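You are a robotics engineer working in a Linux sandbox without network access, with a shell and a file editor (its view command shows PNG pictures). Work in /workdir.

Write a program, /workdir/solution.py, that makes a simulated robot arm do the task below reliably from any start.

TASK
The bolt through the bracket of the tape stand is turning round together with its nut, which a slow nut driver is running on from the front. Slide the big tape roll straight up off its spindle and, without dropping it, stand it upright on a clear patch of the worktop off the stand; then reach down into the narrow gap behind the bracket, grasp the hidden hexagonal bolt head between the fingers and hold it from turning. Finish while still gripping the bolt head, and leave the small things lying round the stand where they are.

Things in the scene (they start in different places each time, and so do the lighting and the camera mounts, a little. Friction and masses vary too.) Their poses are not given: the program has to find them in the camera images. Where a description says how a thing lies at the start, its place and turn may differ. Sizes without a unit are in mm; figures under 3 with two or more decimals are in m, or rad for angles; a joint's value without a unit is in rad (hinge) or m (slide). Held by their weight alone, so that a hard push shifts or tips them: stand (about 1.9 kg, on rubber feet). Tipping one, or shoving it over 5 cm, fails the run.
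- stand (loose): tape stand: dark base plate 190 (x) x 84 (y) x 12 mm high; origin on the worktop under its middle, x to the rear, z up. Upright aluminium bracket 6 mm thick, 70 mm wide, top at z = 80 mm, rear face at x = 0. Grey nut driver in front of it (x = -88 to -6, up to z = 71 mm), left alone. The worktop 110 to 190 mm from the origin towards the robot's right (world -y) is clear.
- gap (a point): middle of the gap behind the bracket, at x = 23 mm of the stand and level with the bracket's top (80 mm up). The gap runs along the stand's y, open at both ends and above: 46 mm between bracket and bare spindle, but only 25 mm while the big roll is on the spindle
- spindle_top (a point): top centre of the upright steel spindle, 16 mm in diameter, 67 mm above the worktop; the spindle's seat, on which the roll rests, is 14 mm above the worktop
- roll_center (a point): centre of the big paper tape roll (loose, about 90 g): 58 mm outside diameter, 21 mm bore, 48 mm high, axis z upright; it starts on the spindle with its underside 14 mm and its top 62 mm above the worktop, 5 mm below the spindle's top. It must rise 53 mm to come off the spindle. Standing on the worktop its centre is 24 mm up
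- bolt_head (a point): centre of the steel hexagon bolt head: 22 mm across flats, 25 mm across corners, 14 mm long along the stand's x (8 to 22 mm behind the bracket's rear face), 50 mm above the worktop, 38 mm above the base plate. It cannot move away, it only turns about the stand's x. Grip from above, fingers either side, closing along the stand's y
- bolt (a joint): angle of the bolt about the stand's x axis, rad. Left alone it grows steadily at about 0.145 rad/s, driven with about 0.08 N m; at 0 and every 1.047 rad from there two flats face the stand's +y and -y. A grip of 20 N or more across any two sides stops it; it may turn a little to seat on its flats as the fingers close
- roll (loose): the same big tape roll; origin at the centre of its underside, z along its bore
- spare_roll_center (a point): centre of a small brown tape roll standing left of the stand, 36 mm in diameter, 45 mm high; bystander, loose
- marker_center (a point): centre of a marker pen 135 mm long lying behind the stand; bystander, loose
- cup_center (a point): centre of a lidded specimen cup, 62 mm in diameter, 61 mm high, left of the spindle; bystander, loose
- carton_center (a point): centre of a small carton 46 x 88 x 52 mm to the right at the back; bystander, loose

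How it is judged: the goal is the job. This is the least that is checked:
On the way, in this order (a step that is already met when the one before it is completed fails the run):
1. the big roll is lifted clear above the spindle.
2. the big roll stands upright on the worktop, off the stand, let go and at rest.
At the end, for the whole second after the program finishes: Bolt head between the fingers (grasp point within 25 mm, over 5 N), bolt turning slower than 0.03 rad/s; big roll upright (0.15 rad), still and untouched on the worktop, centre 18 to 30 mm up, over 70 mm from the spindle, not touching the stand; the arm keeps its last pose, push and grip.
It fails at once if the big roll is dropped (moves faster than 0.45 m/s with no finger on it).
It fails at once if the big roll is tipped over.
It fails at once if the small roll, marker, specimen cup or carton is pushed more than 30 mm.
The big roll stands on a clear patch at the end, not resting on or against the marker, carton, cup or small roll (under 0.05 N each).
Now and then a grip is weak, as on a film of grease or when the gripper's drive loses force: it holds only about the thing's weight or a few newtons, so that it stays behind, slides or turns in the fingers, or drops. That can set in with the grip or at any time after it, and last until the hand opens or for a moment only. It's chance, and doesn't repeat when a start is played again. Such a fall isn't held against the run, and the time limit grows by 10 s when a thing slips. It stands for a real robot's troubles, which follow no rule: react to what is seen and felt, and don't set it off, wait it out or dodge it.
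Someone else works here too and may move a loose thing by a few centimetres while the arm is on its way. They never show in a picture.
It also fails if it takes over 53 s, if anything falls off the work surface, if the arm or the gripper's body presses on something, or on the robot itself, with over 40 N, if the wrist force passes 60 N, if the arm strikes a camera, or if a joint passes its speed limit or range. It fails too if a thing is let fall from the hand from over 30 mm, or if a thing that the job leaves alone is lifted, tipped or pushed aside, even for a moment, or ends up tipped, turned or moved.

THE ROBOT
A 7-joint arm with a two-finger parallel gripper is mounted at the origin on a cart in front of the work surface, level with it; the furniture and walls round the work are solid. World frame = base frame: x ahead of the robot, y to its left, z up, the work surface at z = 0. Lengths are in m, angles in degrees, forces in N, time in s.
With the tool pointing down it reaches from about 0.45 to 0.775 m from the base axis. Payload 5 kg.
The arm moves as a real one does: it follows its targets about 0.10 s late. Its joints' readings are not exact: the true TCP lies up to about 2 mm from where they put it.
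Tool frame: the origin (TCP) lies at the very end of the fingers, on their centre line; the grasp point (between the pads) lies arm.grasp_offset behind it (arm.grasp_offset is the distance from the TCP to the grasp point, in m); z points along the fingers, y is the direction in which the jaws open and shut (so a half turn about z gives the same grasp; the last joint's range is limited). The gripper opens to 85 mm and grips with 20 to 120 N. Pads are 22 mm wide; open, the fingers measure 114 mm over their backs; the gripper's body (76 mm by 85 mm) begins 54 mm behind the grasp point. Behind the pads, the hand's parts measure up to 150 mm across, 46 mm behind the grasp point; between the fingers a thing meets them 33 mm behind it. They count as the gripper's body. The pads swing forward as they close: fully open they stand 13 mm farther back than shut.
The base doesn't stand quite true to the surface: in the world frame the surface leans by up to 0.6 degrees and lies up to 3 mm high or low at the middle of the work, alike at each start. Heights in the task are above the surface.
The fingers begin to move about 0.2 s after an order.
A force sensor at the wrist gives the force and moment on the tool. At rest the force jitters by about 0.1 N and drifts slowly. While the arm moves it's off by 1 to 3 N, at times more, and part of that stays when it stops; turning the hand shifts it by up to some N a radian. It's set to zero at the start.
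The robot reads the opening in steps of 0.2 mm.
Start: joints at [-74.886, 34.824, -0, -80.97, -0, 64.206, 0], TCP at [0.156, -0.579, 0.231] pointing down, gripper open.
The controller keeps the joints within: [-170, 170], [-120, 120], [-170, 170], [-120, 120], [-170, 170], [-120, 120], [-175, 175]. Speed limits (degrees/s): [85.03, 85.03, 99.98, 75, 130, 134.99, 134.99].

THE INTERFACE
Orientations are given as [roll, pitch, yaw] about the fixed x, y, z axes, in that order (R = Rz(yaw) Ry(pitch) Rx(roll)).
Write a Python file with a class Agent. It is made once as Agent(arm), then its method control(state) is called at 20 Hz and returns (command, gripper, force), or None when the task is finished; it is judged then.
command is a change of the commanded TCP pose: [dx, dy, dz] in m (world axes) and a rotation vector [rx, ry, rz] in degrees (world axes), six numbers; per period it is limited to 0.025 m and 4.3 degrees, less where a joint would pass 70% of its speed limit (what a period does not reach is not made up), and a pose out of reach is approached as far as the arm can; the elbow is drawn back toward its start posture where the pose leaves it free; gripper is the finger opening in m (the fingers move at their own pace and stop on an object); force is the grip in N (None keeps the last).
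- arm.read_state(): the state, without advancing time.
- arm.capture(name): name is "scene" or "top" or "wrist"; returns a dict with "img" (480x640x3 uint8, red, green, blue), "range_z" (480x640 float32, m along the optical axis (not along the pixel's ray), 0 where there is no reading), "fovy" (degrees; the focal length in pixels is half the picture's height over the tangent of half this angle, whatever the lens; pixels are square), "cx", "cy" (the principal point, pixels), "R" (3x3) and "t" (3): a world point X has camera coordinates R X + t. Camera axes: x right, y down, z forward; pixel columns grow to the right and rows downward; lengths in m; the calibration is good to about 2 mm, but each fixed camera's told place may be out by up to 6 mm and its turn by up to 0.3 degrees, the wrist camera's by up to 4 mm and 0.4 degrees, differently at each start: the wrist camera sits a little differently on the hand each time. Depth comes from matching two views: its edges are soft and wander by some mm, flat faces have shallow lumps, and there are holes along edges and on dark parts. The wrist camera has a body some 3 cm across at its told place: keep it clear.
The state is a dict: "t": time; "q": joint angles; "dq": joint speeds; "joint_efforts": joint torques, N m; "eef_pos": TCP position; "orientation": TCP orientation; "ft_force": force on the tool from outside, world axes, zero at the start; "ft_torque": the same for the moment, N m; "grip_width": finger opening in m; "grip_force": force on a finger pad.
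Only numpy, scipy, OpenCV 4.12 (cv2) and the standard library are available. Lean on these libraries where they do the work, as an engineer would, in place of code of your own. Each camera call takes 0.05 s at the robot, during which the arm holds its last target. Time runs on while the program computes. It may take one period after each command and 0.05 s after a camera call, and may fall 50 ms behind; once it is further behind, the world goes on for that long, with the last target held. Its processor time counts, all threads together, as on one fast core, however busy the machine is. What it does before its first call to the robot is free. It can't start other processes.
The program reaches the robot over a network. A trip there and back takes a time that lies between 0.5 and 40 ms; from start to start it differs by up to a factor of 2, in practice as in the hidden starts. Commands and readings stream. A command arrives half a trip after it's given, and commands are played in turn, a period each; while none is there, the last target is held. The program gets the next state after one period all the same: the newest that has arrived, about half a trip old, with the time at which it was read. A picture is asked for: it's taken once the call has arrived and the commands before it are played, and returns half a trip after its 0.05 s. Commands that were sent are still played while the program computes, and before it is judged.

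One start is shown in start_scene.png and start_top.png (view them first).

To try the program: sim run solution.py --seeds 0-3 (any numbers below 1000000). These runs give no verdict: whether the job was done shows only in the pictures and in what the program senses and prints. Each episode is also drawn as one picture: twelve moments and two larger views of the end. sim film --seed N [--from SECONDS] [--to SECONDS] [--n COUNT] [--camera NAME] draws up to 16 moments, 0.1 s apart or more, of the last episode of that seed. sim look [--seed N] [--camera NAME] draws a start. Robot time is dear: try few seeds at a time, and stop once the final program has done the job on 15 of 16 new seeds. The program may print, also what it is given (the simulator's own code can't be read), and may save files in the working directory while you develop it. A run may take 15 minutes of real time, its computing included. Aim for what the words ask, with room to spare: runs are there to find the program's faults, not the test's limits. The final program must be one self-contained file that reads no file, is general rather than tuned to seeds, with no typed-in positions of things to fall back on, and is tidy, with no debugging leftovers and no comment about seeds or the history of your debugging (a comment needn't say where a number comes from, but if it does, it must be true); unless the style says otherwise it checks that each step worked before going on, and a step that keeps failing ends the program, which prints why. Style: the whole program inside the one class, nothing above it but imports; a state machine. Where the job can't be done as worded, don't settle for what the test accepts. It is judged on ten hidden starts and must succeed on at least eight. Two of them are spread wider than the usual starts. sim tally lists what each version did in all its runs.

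View /workdir/start_scene.png

View /workdir/start_top.png

```bash
cd /workdir; ls -la; sim --help; sim run --help; sim look --help; nproc; python3 -c "import matplotlib; print(matplotlib.__version__)"
```

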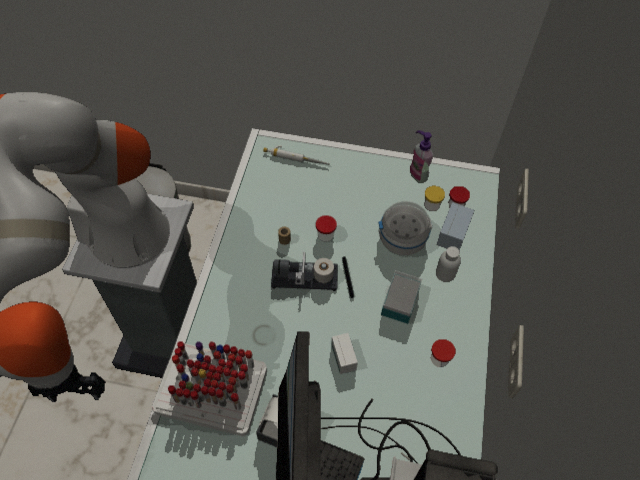

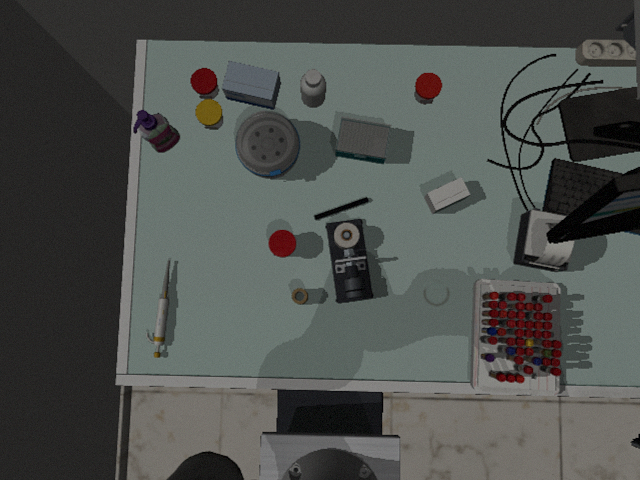

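```text
total 968
drwxr-xr-x  3 agent agent   4096 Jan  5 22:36 .
drwxr-xr-x 23 root  root    4096 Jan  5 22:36 ..
drwxr-xr-x  2 agent agent   4096 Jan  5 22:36 pics
-rw-r--r--  1 agent agent 467997 Jan  1  1970 start_scene.png
-rw-r--r--  1 agent agent 505800 Jan  1  1970 start_top.png
usage: sim [-h] {run,look,film,tally} ...

positional arguments:
  {run,look,film,tally}

options:
  -h, --help            show this help message and exit
usage: sim run [-h] [--seeds SEEDS] [--film] program

positional arguments:
  program

options:
  -h, --help     show this help message and exit
  --seeds SEEDS
  --film
usage: sim look [-h] [--seed SEED] [--camera CAMERA]

options:
  -h, --help       show this help message and exit
  --seed SEED
  --camera CAMERA
4
Traceback (most recent call last):
  File "<string>", line 1, in <module>
    import matplotlib; print(matplotlib.__version__)
    ^^^^^^^^^^^^^^^^^
ModuleNotFoundError: No module named 'matplotlib'
```

```bash
cd /workdir; mkdir -p d; cat > probe.py <<'E'
import numpy as np, pickle, time
class Agent:
    def __init__(s, arm):
        s.arm=arm
    def control(s, st):
        d={n:s.arm.capture(n) for n in ('top','scene','wrist')}
        d['st']=st
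        print(st, s.arm.grasp_offset, [x for x in dir(s.arm) if x[0]!='_'])
        for n in ('top','scene','wrist'):
            c=d[n]; print(n,c['fovy'],c['cx'],c['cy'],c['R'],-c['R'].T@c['t'])
        pickle.dump(d,open('d/p%d.pkl'%int(time.time()*1000),'wb'))
        return None
E
sim run probe.py --seeds 0-1; ls d pics; for i in 1 2 3 4 5 6; do sim look --seed $i --camera top; done
```

```text
seed 0: ran (1.45 s)
  peaks (forces smoothed over 0.04 s; joint_speed as a share of its limit): {'wrist_N': 0.03, 'joint_speed': 0.0}
  printed:
    {'t': 0.0, 'q': array([-7.48866956e+01,  3.48237622e+01,  2.12193590e-03, -8.09699526e+01,
           -7.14234821e-06,  6.42027756e+01,  2.08788286e-03]), 'dq': array([-0.04825318, -0.01154128, -0.04177769,  0.01009216,  0.00317995,
            0.01482976,  0.00402124]), 'joint_efforts': array([-1.50506461e-01, -5.79542450e+01, -5.04983865e-01,  2.39485279e+01,
           -6.33212186e-01, -5.07975527e-03,  2.05453687e-02]), 'eef_pos': array([ 0.15645942, -0.5792492 ,  0.23133029]), 'orientation': array([-1.79998795e+02, -3.50951028e-03, -7.48870385e+01]), 'ft_force': array([0., 0., 0.]), 'ft_torque': array([-0.00140651, -0.00090978, -0.00211562]), 'grip_force': 0.0, 'grip_width': 0.08547} 0.0187 ['PlanningError', 'capture', 'grasp_offset', 'read_state']
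    top 44.48189832034743 324.8657349573897 246.22455608087924 [[ 0.00265072 -0.99999369 -0.00236321]
     [-0.99242628 -0.00234041 -0.12281939]
     [ 0.12281309  0.00267087 -0.99242623]] [0.43159724 0.02181222 1.38054362]
    scene 41.208131065080195 314.3311260758011 243.81303544741962 [[ 0.98690435  0.16059805 -0.01510185]
     [ 0.12654717 -0.82889538 -0.54490206]
     [-0.10002806  0.53585512 -0.83836369]] [ 0.74034995 -0.9506084   1.56791789]
    wrist 61.74981508161112 322.50517377322257 234.0482241875429 [[-9.65298007e-01 -2.61150314e-01  5.21685382e-04]
     [-2.50564983e-01  9.26730418e-01  2.79978430e-01]
     [-7.35999167e-02  2.70131904e-01 -9.60006149e-01]] [ 0.18358441 -0.64584534  0.37514346]
seed 1: ran (1.46 s)
  peaks (forces smoothed over 0.04 s; joint_speed as a share of its limit): {'wrist_N': 0.03, 'joint_speed': 0.0}
  printed:
    {'t': 0.0, 'q': array([-7.48853528e+01,  3.48249928e+01,  2.49393889e-04, -8.09712891e+01,
            3.72159481e-04,  6.42063272e+01, -5.66100792e-04]), 'dq': array([-0.04184845,  0.00472442,  0.04178439,  0.04798219,  0.00867781,
           -0.01841577,  0.01656926]), 'joint_efforts': array([-1.47508716e-01, -5.79319389e+01, -4.94260524e-01,  2.39750808e+01,
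           -6.13342223e-01,  3.48733822e-03,  2.01961156e-02]), 'eef_pos': array([ 0.15644841, -0.57921864,  0.23130901]), 'orientation': array([-1.79999522e+02,  2.60909739e-03, -7.48847439e+01]), 'ft_force': array([0., 0., 0.]), 'ft_torque': array([ 0.00208771, -0.00477659,  0.0014132 ]), 'grip_force': 0.0, 'grip_width': 0.08547} 0.0187 ['PlanningError', 'capture', 'grasp_offset', 'read_state']
    top 44.48189832034743 324.8657349573897 246.22455608087924 [[-1.92345368e-02 -9.99814909e-01  4.23825689e-04]
     [-9.94966344e-01  1.90995591e-02 -9.83726641e-02]
     [ 9.83463613e-02 -2.31384493e-03 -9.95149556e-01]] [0.43137869 0.01114094 1.37601385]
    scene 41.208131065080195 314.3311260758011 243.81303544741962 [[ 0.98722813  0.15929277  0.00253635]
     [ 0.1351997  -0.82927579 -0.54223861]
     [-0.08427136  0.53565612 -0.84022072]] [ 0.7565179  -0.9322352   1.57068448]
    wrist 61.74981508161112 322.50517377322257 234.0482241875429 [[-9.65298007e-01 -2.61150314e-01  5.21685382e-04]
     [-2.50564983e-01  9.26730418e-01  2.79978430e-01]
     [-7.35999167e-02  2.70131904e-01 -9.60006149e-01]] [ 0.18357953 -0.64584602  0.37514018]
2 run
d:
p1799188632431.pkl
p1799188632548.pkl

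pics:
picture: /workdir/pics/look_1.png
picture: /workdir/pics/look_2.png
picture: /workdir/pics/look_3.png
picture: /workdir/pics/look_4.png
picture: /workdir/pics/look_5.png
picture: /workdir/pics/look_6.png
```

```bash
cd /workdir; ls pics; cat > u.py <<'E'
import numpy as np, cv2, pickle, glob
def cloud(c):
    z=c['range_z'];f=240/np.tan(np.radians(c['fovy'])/2)
    v,u=np.mgrid[:480,:640]
    P=np.stack([(u-c['cx'])/f*z,(v-c['cy'])/f*z,z],-1)
    return (P-c['t'])@c['R'], z>0
def col(h,lo,hi,ok):
    im=cv2.applyColorMap(np.clip((h-lo)/(hi-lo)*255,0,255).astype(np.uint8),cv2.COLORMAP_TURBO);im[~ok]=0;return im
E
cat > a.py <<'E'
from u import *
ims=[cv2.imread('pics/look_%d.png'%i) for i in range(1,7)]
cv2.imwrite('o1.png',np.vstack([np.hstack(ims[:3]),np.hstack(ims[3:])]))
d=pickle.load(open(sorted(glob.glob('d/p*'))[0],'rb'))
r=[]
for n in('top','scene'):
    P,ok=cloud(d[n]); a=col(P[...,2],-.02,.5,ok); b=col(P[...,2],-.01,.09,ok)
    sl=(slice(195,315),slice(270,430)) if n=='top' else (slice(210,330),slice(230,390))
    r.append(np.hstack([a,cv2.resize(b[sl],None,fx=4,fy=4,interpolation=0),cv2.resize(d[n]['img'][sl][...,::-1],None,fx=4,fy=4,interpolation=2)]))
cv2.imwrite('o2.png',np.vstack(r))
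H=np.zeros((30,16),int)
for n in('top','scene'):
    P,ok=cloud(d[n]);P=P[ok]
    for i in range(30):
        for j in range(16):
            m=(np.abs(P[:,1]-(.5-i*.05))<.025)&(np.abs(P[:,0]-(.25+j*.05))<.025)
            if m.sum()>3:H[i,j]=max(H[i,j],np.sort(P[m,2])[-3]*1000)
print('     ',' '.join('%4d'%(250+j*50) for j in range(16)))
for i in range(30):print('%5.2f'%(.5-i*.05),' '.join('%4d'%h for h in H[i]))
E
python3 a.py
```

View /workdir/o1.png

View /workdir/o2.png

```text
look_1.png
look_2.png
look_3.png
look_4.png
look_5.png
look_6.png
       250  300  350  400  450  500  550  600  650  700  750  800  850  900  950 1000
 0.50   11   12   11   14   14   12   14   13   15   14   13   14   60   37   10   13
 0.45   13   15   17   16   15   15   14   14   21   19   14  182  174   43   14   15
 0.40   13   19   33   34   33   26   19   13   18   19   13  197  191   45   30   20
 0.35   14   16   15   15   15   63   51   17   18   13   12   14   64   67   75   57
 0.30   12   18   16   16   12   73   74   20   13   13   22   28   73   80   75   63
 0.25   11   20   13   38   41   67   76   18   11   11   58  110  102   73   82   79
 0.20   10   17   14   37   39   52   71   66   17   10  121  125  122   84   85   80
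 0.15   11   12    9   20   74   76   71   69   13   15  123  126  123   95   82   77
 0.10    9   10   13   15   73   66   35   13   11   13  111  119  113   99  125   38
 0.05   11   12   10   11   14   10   12    9   12   11   10   27   26  102  132   85
 0.00    9    9   11   12   15   12   13   12    9   11    9   72   70   58   12   10
-0.05    8   11   12   11   11   12    9   11   12   12   11   72   72   54   11   11
-0.10    9   12   10   11   13   13   10   11   13   13   10   72   73   33   12   15
-0.15   11   14   13   10   14   10    9   11   12   55   26   17   53   10   61   26
-0.20    9    9    9   11    8    9   19   27   34   61   58   14   11   13   70   64
-0.25    9    9   11   10    8    9   62   28   14   56   58    8    8    8   69   38
-0.30   31   37   67   70   65   31   33    9   28    9   12   11   12   15    9   12
-0.35   37  116  110  113  117  101   36    8   25   26    9   10    8   10   12   11
-0.40   33  113  113  112  113  111   90  477  481  150   11   12   12   15   10    8
-0.45   34  113  113  111  112   96  132  485  488  285   13   19   18   10   18   36
-0.50   33   85  105  101   47   48  130  473  488  430   32   29   36   37   25   13
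-0.55  576    9    7    4    6    7   38  386  489  449   33   36  300  302  302  300
-0.60  579    6    5    8    8    7    7  302  486  482   59  229  302  341  303  303
-0.65    8    7    4    5    5    6    8  198  482  482   48  226  155  596  597  596
-0.70    7    5    4    4    5    6    7   52  458  484   16   56  122  592  593   46
-0.75    0    0    0    0    0    1    5   16    0    0    0   25    0   31   25    0
-0.80    0    0    0    0    0    0    0    0    0    0    0    0    0    0    0    0
-0.85    0    0    0    0    0    0    0    0    0    0    0    0    0    0    0    0
-0.90    0    0    0    0    0    0    0    0    0    0    0    0    0    0    0    0
-0.95    0    0    0    0    0    0    0    0    0    0    0    0    0    0    0    0
```

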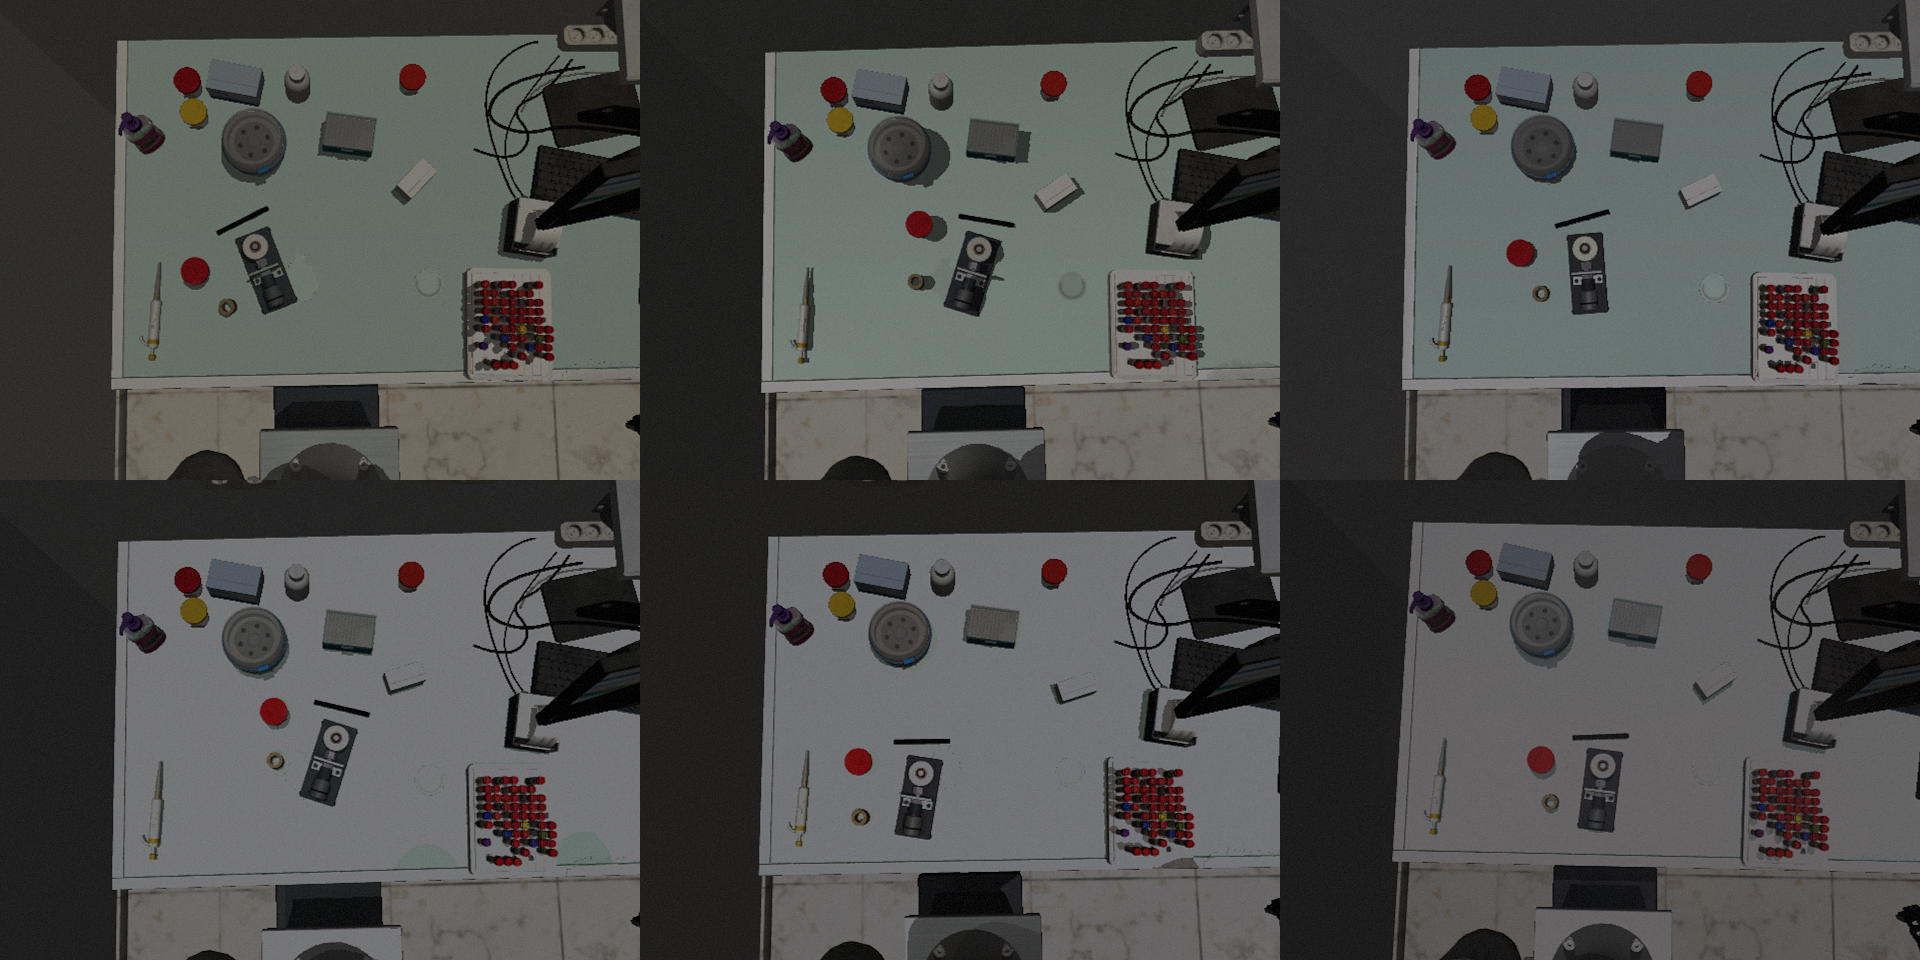

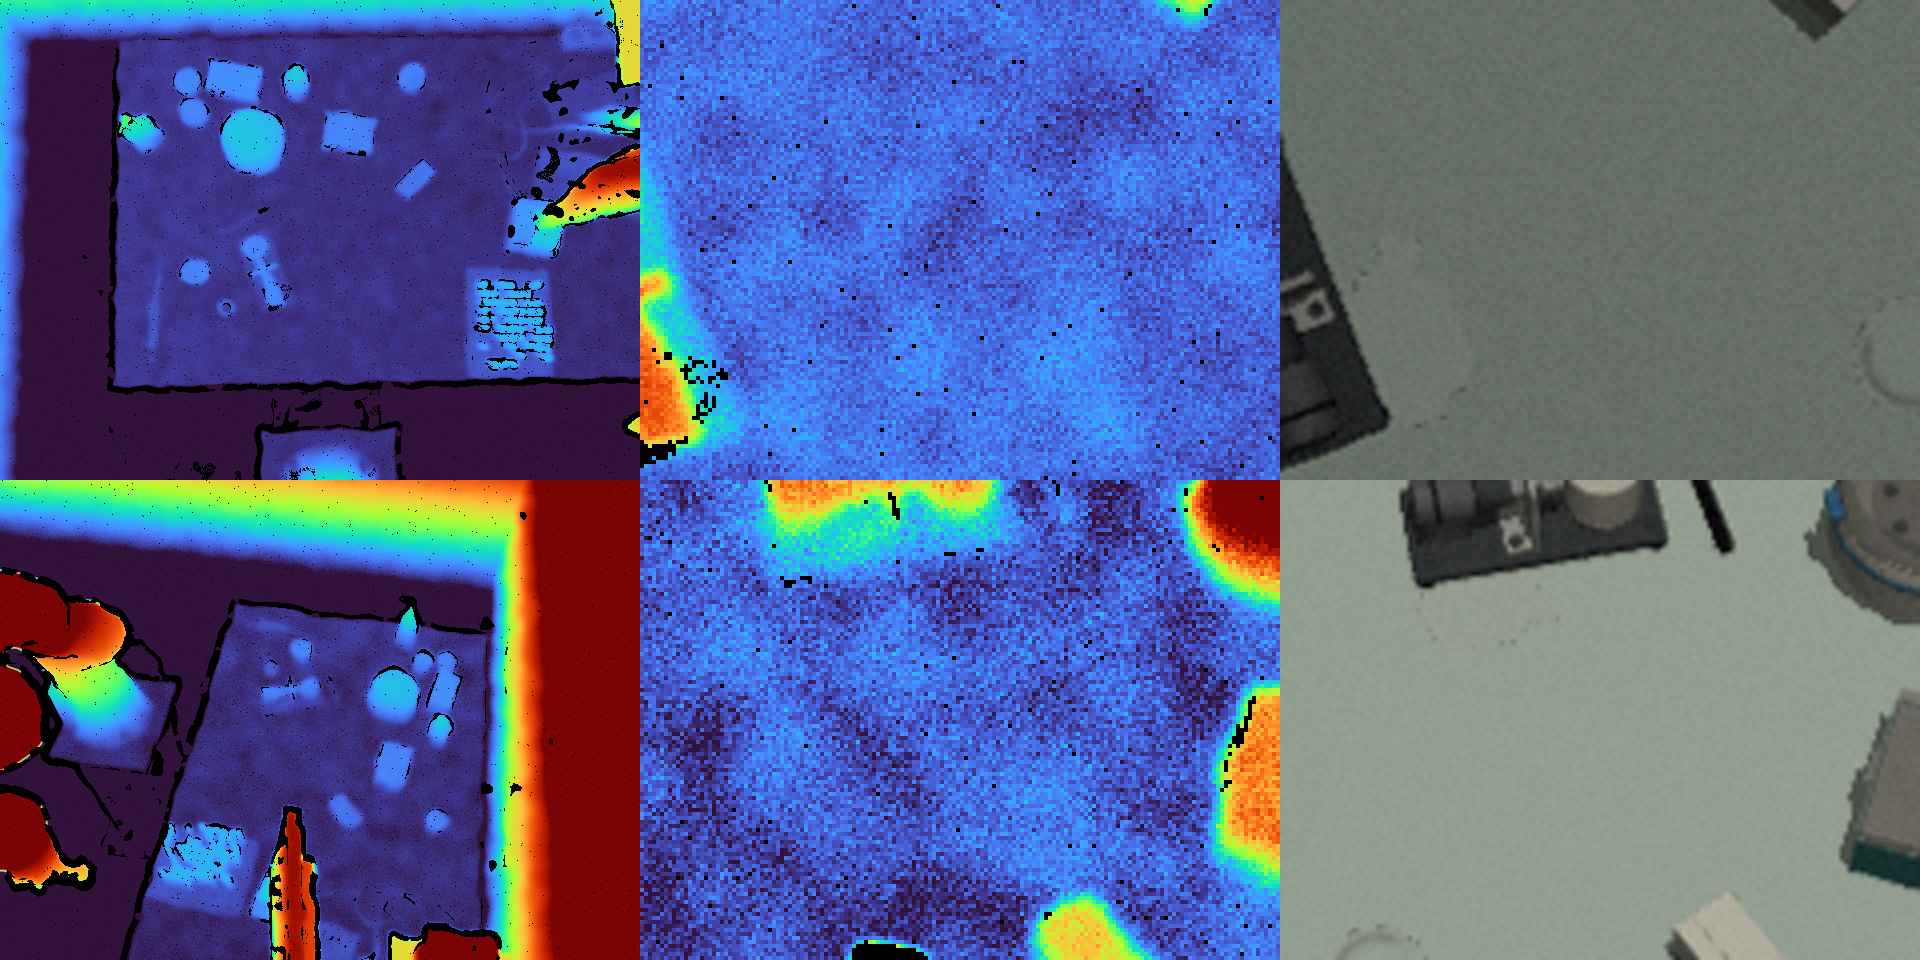

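```bash
cd /workdir; cat > probe.py <<'E'
import numpy as np, pickle, time, cv2
from scipy.spatial.transform import Rotation as Ro
from scipy import ndimage
def cloud(c):
    z=c['range_z'];f=240/np.tan(np.radians(c['fovy'])/2)
    v,u=np.mgrid[:480,:640]
    P=np.stack([(u-c['cx'])/f*z,(v-c['cy'])/f*z,z],-1)
    return (P-c['t'])@c['R'], z>0
def coarse(c):
    P,ok=cloud(c);P=P[ok];P=P[(P[:,0]>.3)&(P[:,0]<.85)&(P[:,1]>-.3)&(P[:,1]<.45)]
    h=P[:,2]-np.median(P[:,2]);g=.004
    ij=((P[:,:2]-[.3,-.3])/g).astype(int);S=np.zeros((140,190),np.float32);N=S.copy()
    np.add.at(S,tuple(ij.T),h);np.add.at(N,tuple(ij.T),1);H=S/np.maximum(N,1)
    H=H[tuple(ndimage.distance_transform_edt(N==0,return_distances=False,return_indices=True))]
    X,Y=np.mgrid[-28:29,-28:29]*g;best=[]
    for a in np.radians(np.arange(-90,90,3)):
        x=X*np.cos(a)+Y*np.sin(a);y=-X*np.sin(a)+Y*np.cos(a)
        T=np.zeros(x.shape,np.float32);T[(abs(x)<.095)&(abs(y)<.042)]=.012
        T[(x>-.088)&(x<.022)&(abs(y)<.012)]=.06;T[(x>-.088)&(x<-.03)&(abs(y)<.021)]=.066
        T[(abs(x+.003)<.003)&(abs(y)<.035)]=.06;T[np.hypot(x-.054,y)<.029]=.062
        M=((abs(x)<.1)&(abs(y)<.05)).astype(np.float32)
        r=cv2.matchTemplate(H,T,cv2.TM_SQDIFF,mask=M)/M.sum();m,_,l,_=cv2.minMaxLoc(r)
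        best.append((m**.5,.3+(l[1]+28.5)*g,-.3+(l[0]+28.5)*g,a))
    return min(best)
class Agent:
    def __init__(s, arm):
        s.arm=arm;s.g=s.run()
    def control(s, st):
        s.st=st;return next(s.g,None)
    def go(s,p,yaw,T):
        p0=s.st['eef_pos'];y0=s.st['orientation'][2];n=int(T*20);u=np.linspace(0,1,n+1);u=u*u*(3-2*u)
        pol=lambda p:np.array([np.hypot(p[0],p[1]),np.arctan2(p[1],p[0]),p[2]])
        Q=pol(p0)+np.outer(u,pol(p)-pol(p0));Q=np.c_[Q[:,0]*np.cos(Q[:,1]),Q[:,0]*np.sin(Q[:,1]),Q[:,2]]
        for d,du in zip(np.diff(Q,axis=0),np.diff(u)): yield [*d,0,0,(yaw-y0)*du],s.w,20
        for i in range(8): yield [0]*6,s.w,20
    def run(s):
        s.w=.085;D={'top':s.arm.capture('top')};b=coarse(D['top']);print(b)
        _,x,y,a=b;e=np.array([np.cos(a),np.sin(a),0]);o=np.array([x,y,0]);A=np.degrees(a)
        def snap(k): D[k]=s.arm.capture('wrist');D[k]['st']=s.st;print(k,s.st['t'],s.st['eef_pos'],s.st['q'].round(),s.st['ft_force'].round(2),s.st['grip_width'])
        yield from s.go(o+e*.04+[0,0,.2],A,3);snap('a')
        yield from s.go(o+e*.04+[0,0,.14],A-90,2);snap('b')
        yield from s.go(o+e*.04+[0,0,.14],A+90,3.5);snap('c')
        yield from s.go(o+e*.04+[0,0,.14],A,2);snap('d')
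        yield from s.go(o+e*.054+[0,0,.10],A,1);snap('e')
        s.w=.04
        yield from s.go(o+e*.03+[0,0,.11],A,1);snap('f')
        s.w=0
        yield from s.go(o+e*.0+[0,0,.14],A,1);snap('g')
        pickle.dump(D,open('d/q%d.pkl'%int(x*1000+y*1e6),'wb'))
E
cat > a.py <<'E'
from u import *;import probe
for f in sorted(glob.glob('d/p*')):print(probe.coarse(pickle.load(open(f,'rb'))['top']))
E
python3 a.py && sim run probe.py --seeds 4-5 ; ls d pics
cat > a.py <<'E'
from u import *
for i,f in enumerate(sorted(glob.glob('d/q*'))):
    D=pickle.load(open(f,'rb'));r=[]
    for k in 'abdefg':
        P,ok=cloud(D[k]);r.append(np.vstack([D[k]['img'][...,::-1],col(P[...,2],-.01,.09,ok)]))
    cv2.imwrite('o%d.png'%(i+1),np.vstack([np.hstack(r[:3]),np.hstack(r[3:])]))
E
python3 a.py
```

View /workdir/o1.png

```text
(0.01170082012068685, 0.514, 0.15000000000000002, np.float64(0.3665191429188092))
(0.012355240293403869, 0.502, -0.07399999999999998, np.float64(-0.4188790204786391))
seed 4: ran (18.12 s, 0.12 s of it while the program computed)
  peaks (forces smoothed over 0.04 s; joint_speed as a share of its limit): {'wrist_N': 0.96, 'joint_speed': 0.51}
  printed:
    (0.012261188296531543, 0.522, -0.0020000000000000018, np.float64(-0.3141592653589793))
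    a 3.5667 [ 0.56002679 -0.01433953  0.19997817] [ -9.  33.  11. -91.  -7.  58.  22.] [1.12 0.1  0.38] 0.084915
    b 6.0167 [ 0.5600437  -0.01436884  0.14000211] [  5.  37.  -9. -93.   7.  50. 102.] [0.32 0.53 0.1 ] 0.084915
    c 9.9667 [ 0.56003374 -0.01438307  0.14000222] [-15.  38.  19. -93. -15.  51. -62.] [ 1.33 -0.12  0.16] 0.084915
    d 12.425 [ 0.56006829 -0.01432161  0.14002532] [  2.  37.  -5. -93.   4.  50.  13.] [ 0.73  0.39 -0.16] 0.084915
    e 13.875 [ 0.57332887 -0.01874103  0.09998249] [  0.  42.  -3. -91.   3.  47.  14.] [0.63 0.09 0.  ] 0.084915
    f 15.325 [ 0.55052451 -0.01124645  0.10999428] [  0.  39.  -2. -95.   2.  46.  16.] [ 0.58 -0.53 -0.16] 0.03996
    g 16.775 [ 0.52202089 -0.00198208  0.14000163] [   1.   33.   -1. -100.    1.   47.   17.] [0.69 0.27 0.19] 0.0
seed 5: ran (18.14 s, 0.13 s of it while the program computed)
  peaks (forces smoothed over 0.04 s; joint_speed as a share of its limit): {'wrist_N': 1.17, 'joint_speed': 0.5}
  printed:
    (0.012472990847619119, 0.422, 0.126, np.float64(-0.20943951023931956))
    a 3.5833 [0.46109765 0.11767909 0.19999721] [   2.   23.   15. -106.   -8.   52.   33.] [-0.31 -0.56 -0.19] 0.084915
    b 6.0333 [0.46113844 0.11769619 0.14000645] [  19.   29.   -6. -108.    4.   44.  113.] [ 0.57 -0.47 -0.06] 0.084915
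    c 9.9833 [0.46113654 0.11766603 0.14000535] [  -3.   30.   22. -108.  -16.   45.  -51.] [ 0.46 -0.51  0.22] 0.084915
    d 12.4417 [0.46111829 0.11769975 0.13999402] [  17.   29.   -3. -108.    2.   44.   24.] [ 0.22 -0.4  -0.09] 0.084915
    e 13.8917 [0.47481521 0.11474435 0.09999558] [  15.   34.   -2. -107.    2.   39.   24.] [-0.12 -0.47 -0.08] 0.084915
    f 15.3417 [0.45134212 0.11977319 0.11000647] [  16.   31.   -2. -110.    1.   39.   26.] [-0.09 -0.38  0.12] 0.03996
    g 16.7917 [0.4220191  0.12599765 0.14001217] [  18.   25.   -1. -114.    1.   41.   28.] [ 0.68 -0.51  0.32] 0.0
seed 4 drawn, picture: /workdir/pics/film_4_4.png
seed 5 drawn, picture: /workdir/pics/film_4_5.png
2 run
d:
p1799188632431.pkl
p1799188632548.pkl
q-1478.pkl
q126422.pkl

pics:
film_4_4.png
film_4_5.png
look_1.png
look_2.png
look_3.png
look_4.png
look_5.png
look_6.png
```

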